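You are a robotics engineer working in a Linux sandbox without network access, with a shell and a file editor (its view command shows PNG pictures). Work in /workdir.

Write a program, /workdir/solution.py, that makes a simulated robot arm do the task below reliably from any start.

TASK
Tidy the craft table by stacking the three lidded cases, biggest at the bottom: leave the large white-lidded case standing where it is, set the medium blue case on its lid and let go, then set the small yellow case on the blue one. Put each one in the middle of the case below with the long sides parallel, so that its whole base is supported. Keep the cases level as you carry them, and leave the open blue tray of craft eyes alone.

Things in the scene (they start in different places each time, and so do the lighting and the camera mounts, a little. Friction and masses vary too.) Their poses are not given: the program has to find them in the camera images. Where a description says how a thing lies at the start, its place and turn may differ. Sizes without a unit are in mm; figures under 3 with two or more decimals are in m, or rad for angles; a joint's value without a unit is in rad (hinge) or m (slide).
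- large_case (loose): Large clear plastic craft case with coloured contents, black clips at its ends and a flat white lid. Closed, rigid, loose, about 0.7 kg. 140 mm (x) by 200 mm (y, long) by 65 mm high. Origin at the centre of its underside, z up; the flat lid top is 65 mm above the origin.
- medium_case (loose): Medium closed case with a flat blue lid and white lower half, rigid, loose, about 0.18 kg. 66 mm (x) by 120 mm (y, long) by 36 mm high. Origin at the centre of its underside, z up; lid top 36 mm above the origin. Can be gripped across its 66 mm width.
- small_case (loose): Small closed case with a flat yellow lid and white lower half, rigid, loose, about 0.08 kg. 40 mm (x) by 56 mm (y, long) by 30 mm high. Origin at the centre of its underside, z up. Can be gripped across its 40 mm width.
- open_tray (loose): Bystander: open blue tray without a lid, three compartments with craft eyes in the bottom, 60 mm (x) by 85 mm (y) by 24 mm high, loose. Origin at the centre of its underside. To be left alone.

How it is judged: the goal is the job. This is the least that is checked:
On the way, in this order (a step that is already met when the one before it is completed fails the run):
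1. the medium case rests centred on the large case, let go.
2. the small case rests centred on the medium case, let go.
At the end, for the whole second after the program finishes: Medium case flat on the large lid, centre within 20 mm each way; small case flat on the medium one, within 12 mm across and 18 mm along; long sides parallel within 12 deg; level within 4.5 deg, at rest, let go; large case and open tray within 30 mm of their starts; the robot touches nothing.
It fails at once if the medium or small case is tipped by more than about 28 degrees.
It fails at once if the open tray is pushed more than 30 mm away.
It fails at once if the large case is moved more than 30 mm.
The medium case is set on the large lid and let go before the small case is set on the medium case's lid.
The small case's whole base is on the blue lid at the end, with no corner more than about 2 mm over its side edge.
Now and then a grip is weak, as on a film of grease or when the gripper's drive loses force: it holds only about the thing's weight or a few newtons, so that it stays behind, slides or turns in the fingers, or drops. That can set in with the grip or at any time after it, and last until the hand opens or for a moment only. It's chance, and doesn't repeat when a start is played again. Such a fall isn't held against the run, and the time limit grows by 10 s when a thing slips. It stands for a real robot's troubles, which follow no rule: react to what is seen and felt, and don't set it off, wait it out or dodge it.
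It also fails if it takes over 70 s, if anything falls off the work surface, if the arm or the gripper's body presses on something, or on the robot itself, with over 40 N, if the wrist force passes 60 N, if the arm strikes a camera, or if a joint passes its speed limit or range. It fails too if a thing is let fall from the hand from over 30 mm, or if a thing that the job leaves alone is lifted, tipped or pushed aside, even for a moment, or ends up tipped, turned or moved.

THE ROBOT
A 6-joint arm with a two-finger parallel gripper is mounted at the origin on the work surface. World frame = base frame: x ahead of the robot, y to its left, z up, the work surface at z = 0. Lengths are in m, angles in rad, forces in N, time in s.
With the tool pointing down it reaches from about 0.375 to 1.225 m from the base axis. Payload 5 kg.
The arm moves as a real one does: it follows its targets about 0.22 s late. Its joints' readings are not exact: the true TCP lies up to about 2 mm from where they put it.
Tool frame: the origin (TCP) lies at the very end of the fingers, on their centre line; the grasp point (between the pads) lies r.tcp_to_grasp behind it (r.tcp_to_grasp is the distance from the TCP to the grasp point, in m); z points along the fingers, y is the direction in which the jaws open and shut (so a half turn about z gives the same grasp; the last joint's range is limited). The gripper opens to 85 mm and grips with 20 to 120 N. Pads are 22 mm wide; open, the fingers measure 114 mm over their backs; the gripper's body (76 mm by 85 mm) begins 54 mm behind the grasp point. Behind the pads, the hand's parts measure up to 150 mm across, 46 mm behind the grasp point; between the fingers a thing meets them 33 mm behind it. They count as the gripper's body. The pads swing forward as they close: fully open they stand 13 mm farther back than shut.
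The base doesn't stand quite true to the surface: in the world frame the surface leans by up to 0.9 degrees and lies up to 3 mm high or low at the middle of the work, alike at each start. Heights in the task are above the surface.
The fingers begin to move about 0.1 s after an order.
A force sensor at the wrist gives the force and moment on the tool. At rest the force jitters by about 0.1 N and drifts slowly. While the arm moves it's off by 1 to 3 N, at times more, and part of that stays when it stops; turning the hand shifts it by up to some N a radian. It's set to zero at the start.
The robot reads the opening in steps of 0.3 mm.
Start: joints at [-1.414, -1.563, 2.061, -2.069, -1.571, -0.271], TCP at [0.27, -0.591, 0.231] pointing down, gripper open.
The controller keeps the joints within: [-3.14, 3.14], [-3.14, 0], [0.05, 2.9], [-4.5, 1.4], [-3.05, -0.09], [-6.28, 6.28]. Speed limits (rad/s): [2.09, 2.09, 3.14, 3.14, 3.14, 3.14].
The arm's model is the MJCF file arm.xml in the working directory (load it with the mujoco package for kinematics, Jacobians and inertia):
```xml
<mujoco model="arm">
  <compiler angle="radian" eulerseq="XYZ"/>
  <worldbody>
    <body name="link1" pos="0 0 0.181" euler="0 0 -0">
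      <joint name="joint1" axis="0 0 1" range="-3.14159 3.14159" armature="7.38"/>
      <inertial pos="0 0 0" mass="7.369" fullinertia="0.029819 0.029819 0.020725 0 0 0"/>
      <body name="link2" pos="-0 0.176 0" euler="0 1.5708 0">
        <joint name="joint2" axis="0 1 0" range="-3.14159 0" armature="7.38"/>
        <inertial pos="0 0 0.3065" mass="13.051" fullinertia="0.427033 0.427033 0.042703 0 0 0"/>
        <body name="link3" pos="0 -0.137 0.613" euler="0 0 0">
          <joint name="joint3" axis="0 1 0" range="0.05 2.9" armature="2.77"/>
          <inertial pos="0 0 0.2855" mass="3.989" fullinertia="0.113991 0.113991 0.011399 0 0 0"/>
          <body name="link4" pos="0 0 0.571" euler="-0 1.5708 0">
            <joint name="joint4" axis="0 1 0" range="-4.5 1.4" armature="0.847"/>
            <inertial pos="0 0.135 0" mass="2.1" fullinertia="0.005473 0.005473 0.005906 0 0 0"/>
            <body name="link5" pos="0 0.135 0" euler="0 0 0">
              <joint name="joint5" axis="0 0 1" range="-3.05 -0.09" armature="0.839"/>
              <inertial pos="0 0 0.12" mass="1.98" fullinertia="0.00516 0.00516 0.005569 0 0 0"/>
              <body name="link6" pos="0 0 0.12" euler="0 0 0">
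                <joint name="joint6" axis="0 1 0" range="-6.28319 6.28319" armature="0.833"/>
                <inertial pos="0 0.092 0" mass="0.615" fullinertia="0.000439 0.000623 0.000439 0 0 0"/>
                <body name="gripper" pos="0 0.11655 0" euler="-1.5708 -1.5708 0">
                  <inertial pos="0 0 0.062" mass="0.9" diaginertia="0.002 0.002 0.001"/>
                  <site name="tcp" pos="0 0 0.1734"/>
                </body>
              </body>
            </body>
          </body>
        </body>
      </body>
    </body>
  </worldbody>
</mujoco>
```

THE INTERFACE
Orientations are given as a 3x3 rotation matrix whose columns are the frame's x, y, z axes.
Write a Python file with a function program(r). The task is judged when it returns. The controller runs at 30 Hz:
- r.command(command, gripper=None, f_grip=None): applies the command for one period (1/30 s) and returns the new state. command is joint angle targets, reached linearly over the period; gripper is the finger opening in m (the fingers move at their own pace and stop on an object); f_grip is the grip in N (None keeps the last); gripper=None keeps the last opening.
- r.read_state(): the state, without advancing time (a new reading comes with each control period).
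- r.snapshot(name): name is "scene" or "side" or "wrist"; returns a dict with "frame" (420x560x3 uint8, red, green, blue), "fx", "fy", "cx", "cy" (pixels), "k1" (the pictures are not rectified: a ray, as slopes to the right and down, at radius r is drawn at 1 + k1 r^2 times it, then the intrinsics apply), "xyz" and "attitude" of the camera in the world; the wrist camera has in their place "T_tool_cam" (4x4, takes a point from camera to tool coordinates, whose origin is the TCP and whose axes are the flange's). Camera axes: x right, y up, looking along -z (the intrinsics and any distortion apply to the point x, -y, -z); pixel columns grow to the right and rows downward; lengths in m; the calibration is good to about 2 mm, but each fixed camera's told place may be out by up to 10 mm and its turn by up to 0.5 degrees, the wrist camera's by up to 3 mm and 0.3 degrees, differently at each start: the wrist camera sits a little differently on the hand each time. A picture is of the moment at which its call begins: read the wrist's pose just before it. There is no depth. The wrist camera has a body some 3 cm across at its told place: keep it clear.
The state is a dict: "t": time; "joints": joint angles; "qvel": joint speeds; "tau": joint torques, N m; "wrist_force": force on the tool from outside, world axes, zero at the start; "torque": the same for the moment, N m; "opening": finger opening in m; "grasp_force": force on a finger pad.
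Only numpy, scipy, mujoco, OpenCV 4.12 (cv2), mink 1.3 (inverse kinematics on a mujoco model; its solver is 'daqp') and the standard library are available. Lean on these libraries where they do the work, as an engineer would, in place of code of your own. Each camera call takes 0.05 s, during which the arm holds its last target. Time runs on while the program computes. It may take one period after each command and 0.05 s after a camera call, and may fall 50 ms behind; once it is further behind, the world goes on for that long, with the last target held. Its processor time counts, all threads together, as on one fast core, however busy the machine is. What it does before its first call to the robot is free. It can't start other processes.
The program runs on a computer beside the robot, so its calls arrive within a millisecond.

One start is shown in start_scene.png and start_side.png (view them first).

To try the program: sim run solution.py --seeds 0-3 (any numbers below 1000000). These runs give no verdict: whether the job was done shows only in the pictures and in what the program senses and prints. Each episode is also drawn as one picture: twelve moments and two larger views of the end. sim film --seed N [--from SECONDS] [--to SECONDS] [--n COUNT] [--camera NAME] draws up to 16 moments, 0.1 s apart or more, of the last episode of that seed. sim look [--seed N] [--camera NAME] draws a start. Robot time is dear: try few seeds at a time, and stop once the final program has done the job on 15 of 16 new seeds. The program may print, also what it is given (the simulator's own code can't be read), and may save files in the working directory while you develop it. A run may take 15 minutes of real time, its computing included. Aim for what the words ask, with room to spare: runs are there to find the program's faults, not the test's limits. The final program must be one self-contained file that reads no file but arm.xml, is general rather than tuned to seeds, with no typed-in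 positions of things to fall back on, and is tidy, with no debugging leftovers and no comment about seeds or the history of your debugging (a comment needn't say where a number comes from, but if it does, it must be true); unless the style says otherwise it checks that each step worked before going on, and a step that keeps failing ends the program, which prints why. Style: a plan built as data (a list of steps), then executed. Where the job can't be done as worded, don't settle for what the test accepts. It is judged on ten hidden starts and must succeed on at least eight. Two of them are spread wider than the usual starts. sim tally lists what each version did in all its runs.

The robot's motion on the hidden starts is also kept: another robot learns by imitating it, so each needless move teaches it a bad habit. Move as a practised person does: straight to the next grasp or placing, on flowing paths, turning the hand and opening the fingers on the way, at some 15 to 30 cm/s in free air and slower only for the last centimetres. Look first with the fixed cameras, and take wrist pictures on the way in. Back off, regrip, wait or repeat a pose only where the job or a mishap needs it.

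View /workdir/start_scene.png

View /workdir/start_side.png

```bash
cd /workdir; ls -la; sim --help; sim run --help; sim look --help; sim film --help; nproc
```

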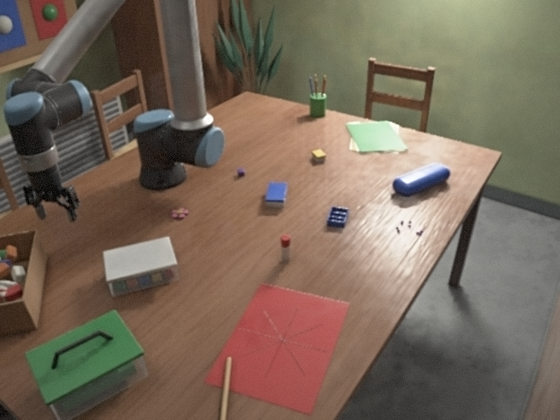

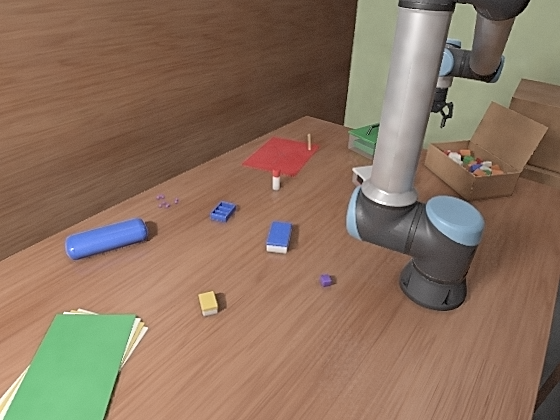

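```text
total 668
drwxr-xr-x  3 agent agent   4096 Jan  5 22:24 .
drwxr-xr-x 23 root  root    4096 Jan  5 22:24 ..
-rw-r--r--  1 agent agent   1916 Jan  1  1970 arm.xml
drwxr-xr-x  2 agent agent   4096 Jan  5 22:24 pics
-rw-r--r--  1 agent agent 329749 Jan  1  1970 start_scene.png
-rw-r--r--  1 agent agent 332129 Jan  1  1970 start_side.png
usage: sim [-h] {run,look,film,tally} ...

positional arguments:
  {run,look,film,tally}

options:
  -h, --help            show this help message and exit
usage: sim run [-h] [--seeds SEEDS] [--film] program

positional arguments:
  program

options:
  -h, --help     show this help message and exit
  --seeds SEEDS
  --film
usage: sim look [-h] [--seed SEED] [--camera CAMERA]

options:
  -h, --help       show this help message and exit
  --seed SEED
  --camera CAMERA
usage: sim film [-h] [--seed SEED] [--from START] [--to STOP] [--n N]
                [--camera CAMERA]

options:
  -h, --help       show this help message and exit
  --seed SEED
  --from START
  --to STOP
  --n N
  --camera CAMERA
4
```

```bash
cd /workdir; mkdir -p dev; cat > dev/grab.py <<'E'
import pickle, numpy as np, hashlib
def program(r):
    s=r.read_state()
    d={n:r.snapshot(n) for n in ("scene","side","wrist")}
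    d['state']=s
    h=hashlib.md5(d['scene']['frame'].tobytes()).hexdigest()[:6]
    pickle.dump(d,open(f'dev/g_{h}.pkl','wb'))
    print(h,r.tcp_to_grasp,s)
    for n in ("scene","side","wrist"): print({k:v for k,v in d[n].items() if k!='frame'})
E
time sim run dev/grab.py --seeds 0-1; sim look --seed 2; ls pics dev
```

```text
seed 0: ran (1.45 s)
  peaks (forces smoothed over 0.04 s; joint_speed as a share of its limit): {'wrist_N': 0.03, 'joint_speed': 0.0}
  printed:
    0adc9b 0.0187 {'t': 0.0, 'joints': array([-1.41400481, -1.56330246,  2.06120918, -2.06879834, -1.57080038,
           -0.2710126 ]), 'qvel': array([-1.34823874e-05, -6.31787571e-04, -6.06017795e-04, -2.95765418e-04,
           -1.84829562e-03,  1.57995591e-04]), 'tau': array([-2.83193647e-01, -4.11055164e+01, -4.17164416e+01, -4.20547633e+00,
           -1.40125821e-02,  2.66292736e-02]), 'wrist_force': array([0., 0., 0.]), 'torque': array([-6.04332893e-05, -8.50315688e-04,  5.14364803e-04]), 'grasp_force': 0.0, 'opening': 0.085544}
    {'fx': 477.71249425803376, 'fy': 477.71249425803376, 'cx': 281.03218227848805, 'cy': 216.44632367395883, 'k1': -0.11634334322041429, 'xyz': array([ 1.30076573, -1.06840833,  0.94460809]), 'attitude': array([[ 0.8203848 , -0.33118898,  0.46613586],
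           [ 0.57179198,  0.46835064, -0.67357376],
           [ 0.00476518,  0.81912242,  0.57359895]])}
    {'fx': 382.84659242963596, 'fy': 382.84659242963596, 'cx': 276.2430722978014, 'cy': 204.01618041549088, 'k1': -0.07998657747415819, 'xyz': array([-0.10290577,  0.9137675 ,  0.79004997]), 'attitude': array([[-0.80338586,  0.33628473, -0.49140995],
           [-0.5953272 , -0.43626273,  0.67472984],
           [ 0.0125175 ,  0.83461812,  0.55068675]])}
    {'fx': 389.04292186494723, 'fy': 389.04292186494723, 'cx': 275.64119843297783, 'cy': 209.26142482948612, 'k1': -0.013672906971943245, 'T_tool_cam': array([[ 1.63666408e-05,  9.65823092e-01,  2.59202150e-01,
             6.43547066e-02],
           [ 9.99999332e-01,  2.83852962e-04, -1.12081777e-03,
            -1.37257965e-02],
           [-1.15608698e-03,  2.59201995e-01, -9.65822442e-01,
            -1.41315539e-01],
           [ 0.00000000e+00,  0.00000000e+00,  0.00000000e+00,
             1.00000000e+00]])}
seed 1: ran (1.45 s)
  peaks (forces smoothed over 0.04 s; joint_speed as a share of its limit): {'wrist_N': 0.03, 'joint_speed': 0.0}
  printed:
    bf0a8a 0.0187 {'t': 0.0, 'joints': array([-1.41399892, -1.56329705,  2.06120095, -2.06880421, -1.57079872,
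           -0.270997  ]), 'qvel': array([-6.24043031e-04, -2.01384899e-04, -4.75795735e-04,  3.49519882e-05,
           -1.49295930e-04,  9.28382910e-04]), 'tau': array([ -0.26877555, -41.1927025 , -41.68353453,  -4.1956024 ,
             0.05945881,   0.06194966]), 'wrist_force': array([0., 0., 0.]), 'torque': array([0.00985564, 0.00657005, 0.00371371]), 'grasp_force': 0.0, 'opening': 0.085544}
    {'fx': 477.71249425803376, 'fy': 477.71249425803376, 'cx': 281.03218227848805, 'cy': 216.44632367395883, 'k1': -0.11634334322041429, 'xyz': array([ 1.30550318, -1.09038531,  0.90365205]), 'attitude': array([[ 0.82268671, -0.32290857,  0.46788529],
           [ 0.56838584,  0.45107236, -0.68809248],
           [ 0.01114084,  0.83202391,  0.55462789]])}
    {'fx': 382.84659242963596, 'fy': 382.84659242963596, 'cx': 276.2430722978014, 'cy': 204.01618041549088, 'k1': -0.07998657747415819, 'xyz': array([-0.10350909,  0.92781281,  0.80620958]), 'attitude': array([[-0.81903978,  0.3035134 , -0.48688135],
           [-0.57337239, -0.46324474,  0.67575766],
           [-0.02044372,  0.83263673,  0.55344207]])}
    {'fx': 389.04292186494723, 'fy': 389.04292186494723, 'cx': 275.64119843297783, 'cy': 209.26142482948612, 'k1': -0.013672906971943245, 'T_tool_cam': array([[ 1.63666408e-05,  9.65823092e-01,  2.59202150e-01,
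             6.43550985e-02],
           [ 9.99999332e-01,  2.83852962e-04, -1.12081777e-03,
            -1.37296976e-02],
           [-1.15608698e-03,  2.59201995e-01, -9.65822442e-01,
            -1.41314914e-01],
           [ 0.00000000e+00,  0.00000000e+00,  0.00000000e+00,
             1.00000000e+00]])}
2 run
picture: /workdir/pics/look_1.png
dev:
g_0adc9b.pkl
g_bf0a8a.pkl
grab.py

pics:
look_1.png

real	0m2.644s
user	0m0.027s
sys	0m0.004s
```

```bash
cd /workdir; sed -i 's/^    print(h.*/    print(h)/; /for n in ("scene","side","wrist"): print/d' dev/grab.py; mv dev/g_0adc9b.pkl dev/s_0.pkl; mv dev/g_bf0a8a.pkl dev/s_1.pkl
sim run dev/grab.py --seeds 2-15 | awk '/^seed/{s=$2; sub(":","",s)} /^    [0-9a-f]+$/{print "mv dev/g_"$1".pkl dev/s_"s".pkl"}' | sh
cat > dev/mont.py <<'E'
import pickle,cv2,numpy as np
D=[pickle.load(open(f'dev/s_{i}.pkl','rb')) for i in range(16)]
for n in('scene','side'):
  for k in (0,1):
    F=[d[n]['frame'][...,::-1] for d in D[k*8:k*8+8]]+[D[k]['wrist']['frame'][...,::-1]]
    cv2.imwrite(f'dev/m_{n}{k}.png',np.vstack([np.hstack(F[i*3:i*3+3]) for i in range(3)]))
E
python3 dev/mont.py; ls dev
```

View /workdir/dev/m_scene0.png

View /workdir/dev/m_scene1.png

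View /workdir/dev/m_side0.png

```text
grab.py
m_scene0.png
m_scene1.png
m_side0.png
m_side1.png
mont.py
s_0.pkl
s_1.pkl
s_10.pkl
s_11.pkl
s_12.pkl
s_13.pkl
s_14.pkl
s_15.pkl
s_2.pkl
s_3.pkl
s_4.pkl
s_5.pkl
s_6.pkl
s_7.pkl
s_8.pkl
s_9.pkl
```

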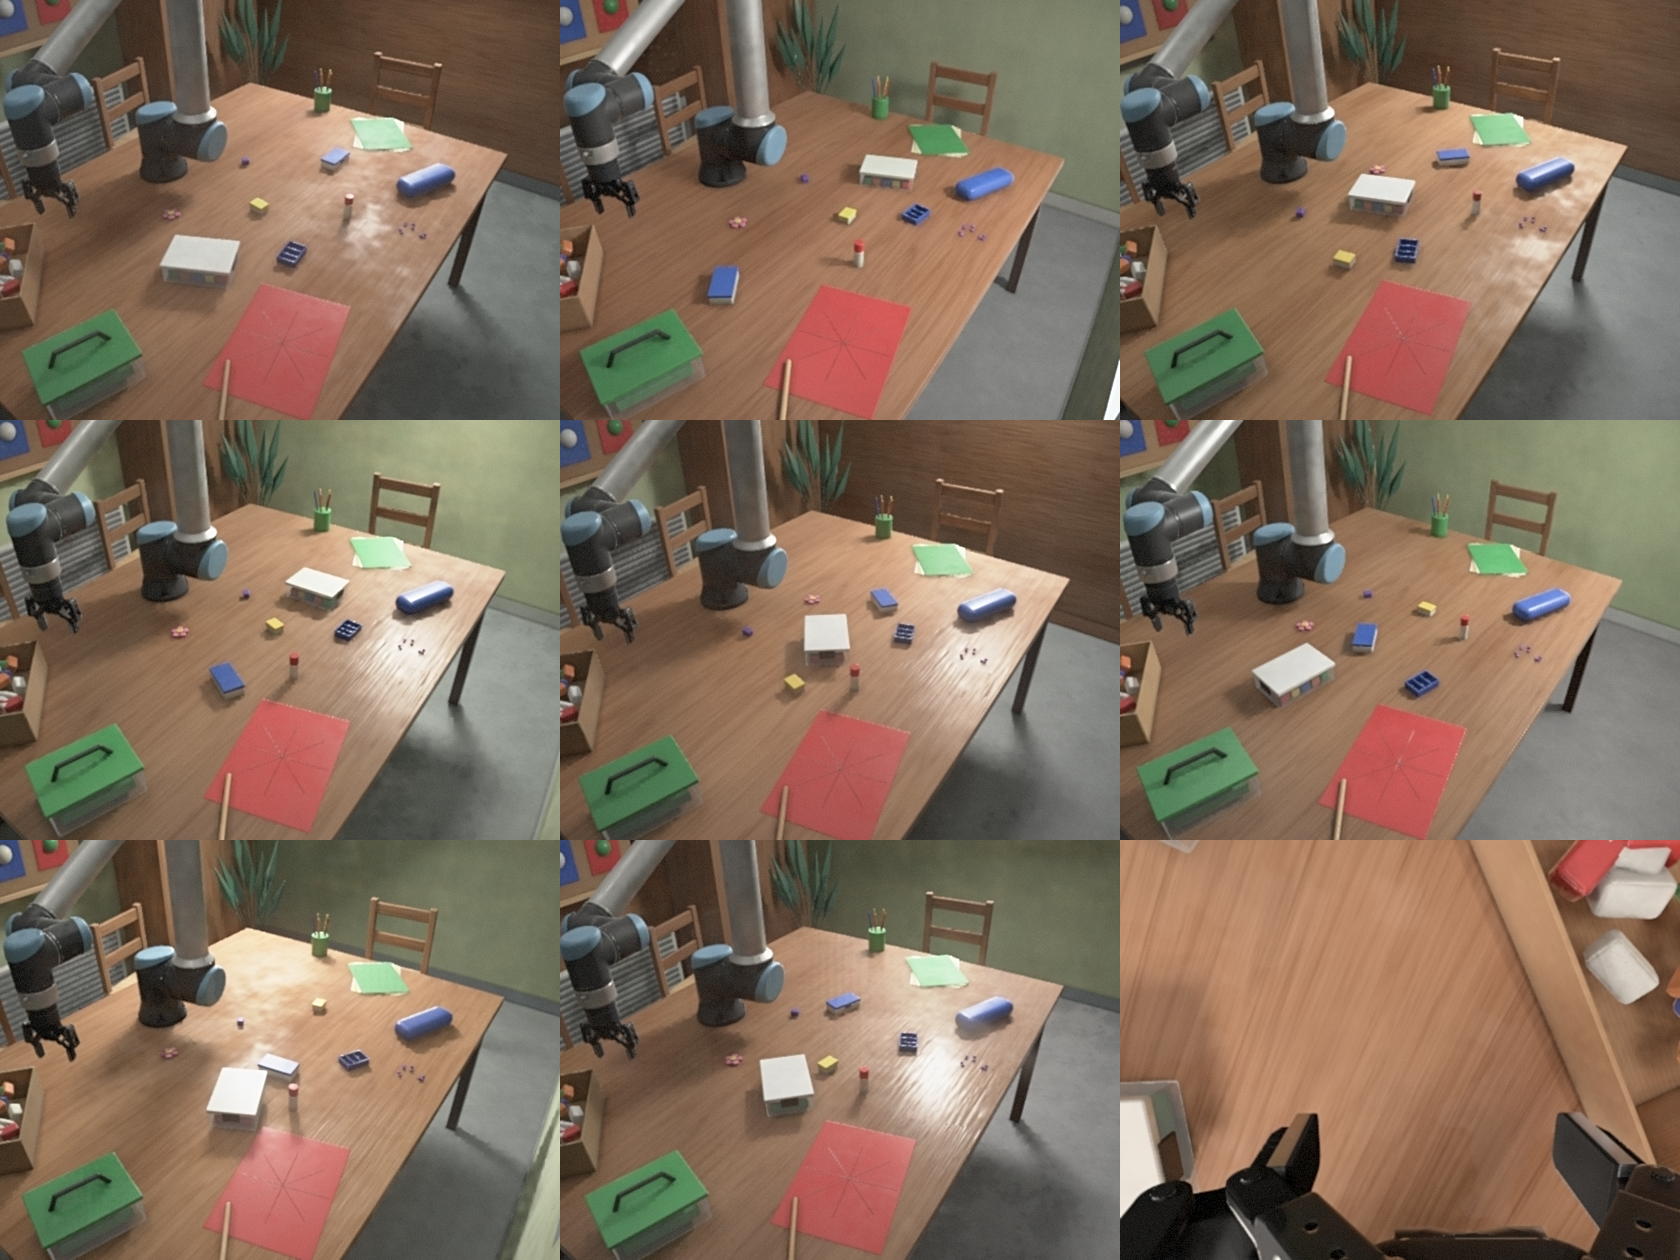

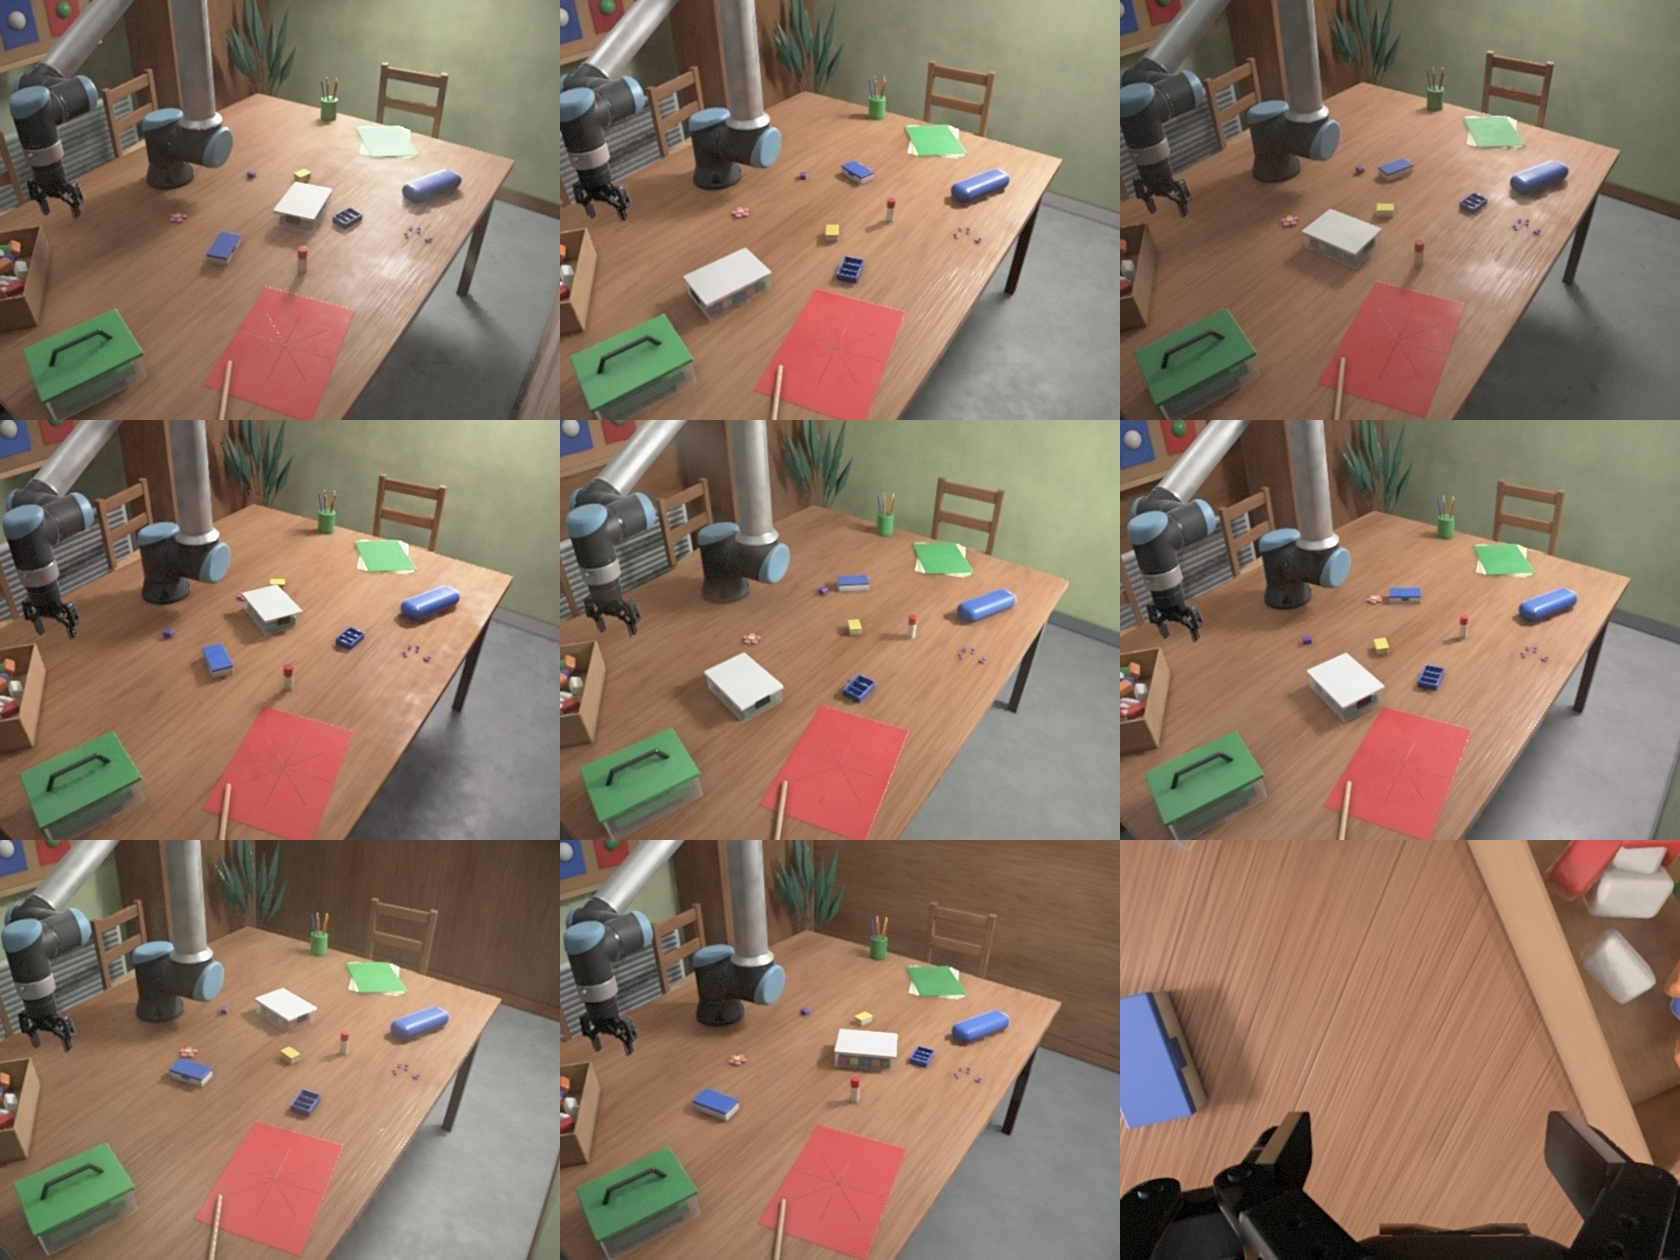

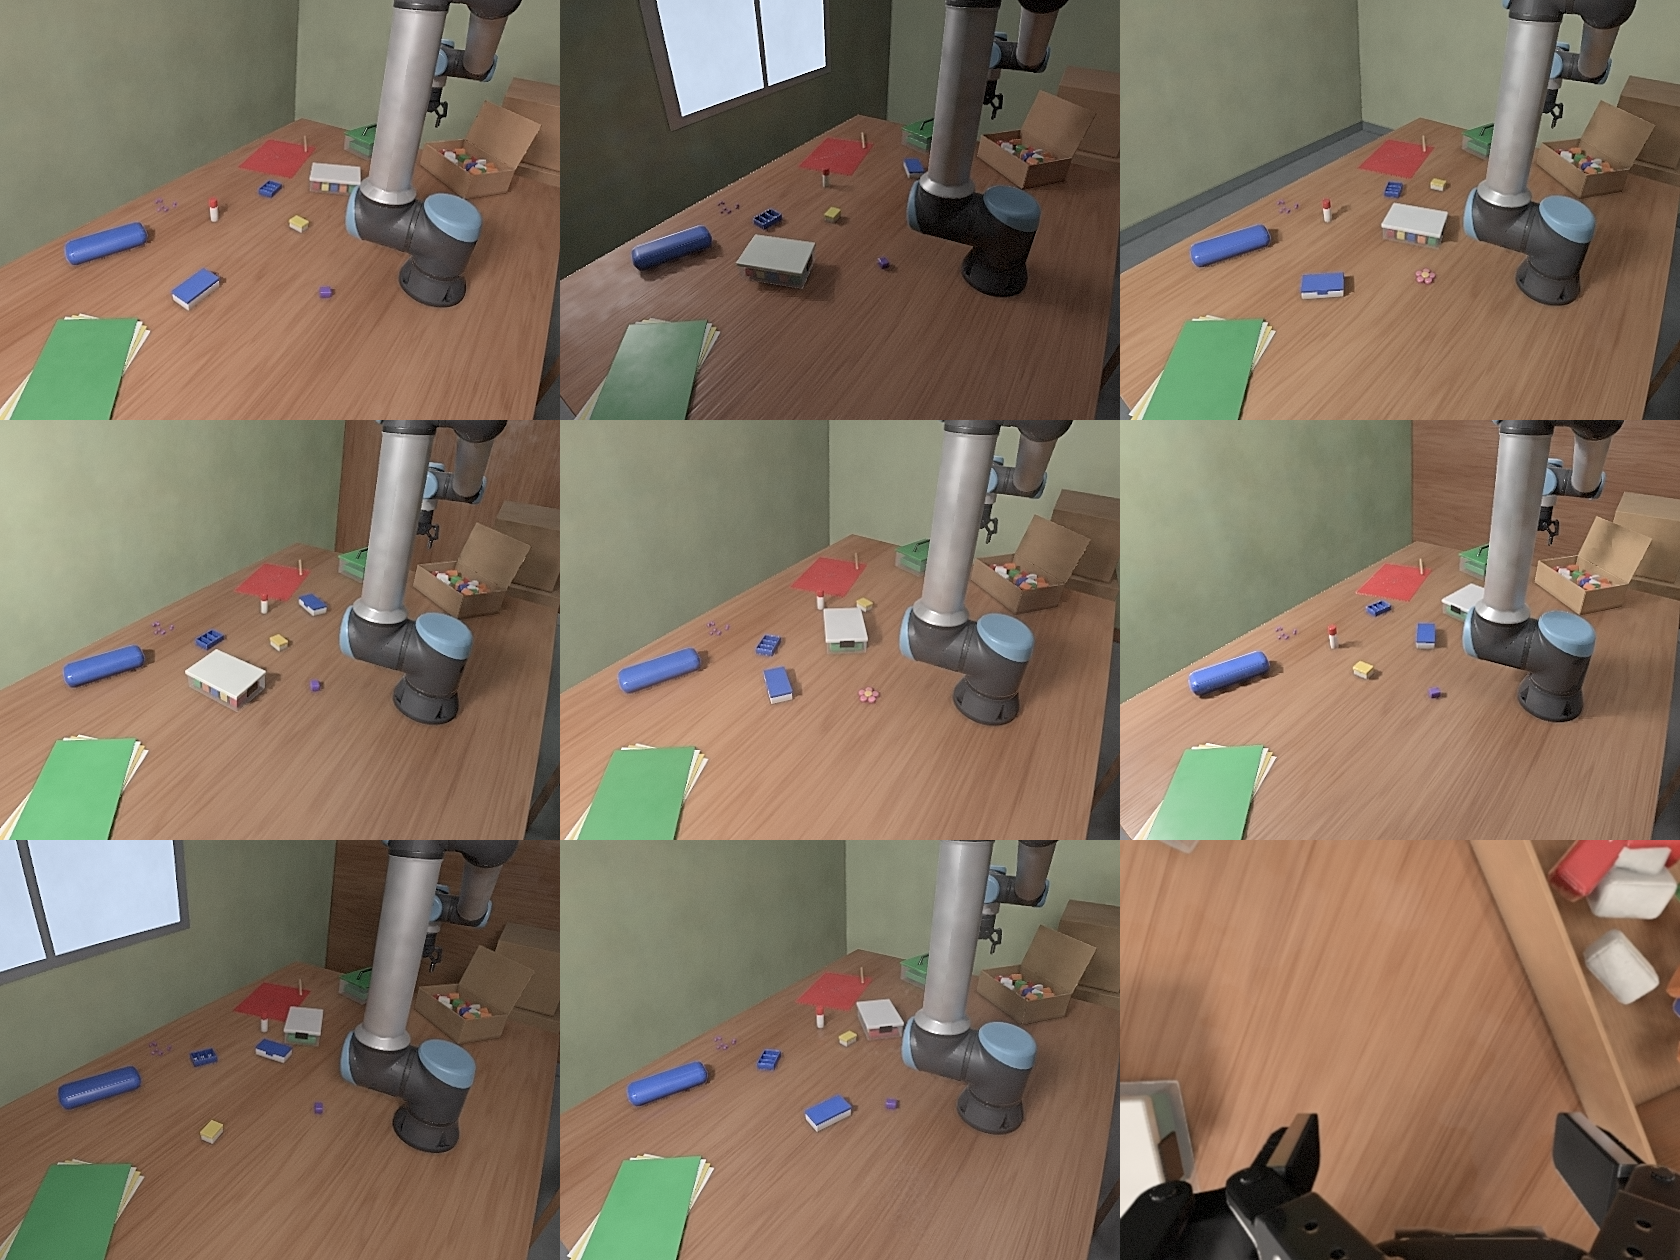

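```bash
cd /workdir; cat > dev/rect.py <<'E'
import pickle,cv2,numpy as np
D=[pickle.load(open(f'dev/s_{i}.pkl','rb')) for i in range(16)]
def proj(s,P):
    c=(P-s['xyz'])@s['attitude']; a=c[...,0]/-c[...,2]; b=c[...,1]/c[...,2]
    k=1+s['k1']*(a*a+b*b); return (s['fx']*a*k+s['cx']).astype('f4'),(s['fy']*b*k+s['cy']).astype('f4')
X,Y=np.meshgrid(np.arange(.1,1.0,.003),np.arange(-.75,.7,.003),indexing='ij')
P=np.stack([X,Y,0*X+.036],-1)
T=[np.hstack([cv2.remap(d[n]['frame'][...,::-1].copy(),*proj(d[n],P),cv2.INTER_LINEAR) for n in('scene','side')]) for d in D]
for k in (0,1): cv2.imwrite(f'dev/r{k}.png',np.vstack([np.hstack(T[k*8+i*2:k*8+i*2+2]) for i in range(4)]))
E
python3 dev/rect.py
```

View /workdir/dev/r0.png

View /workdir/dev/r1.png

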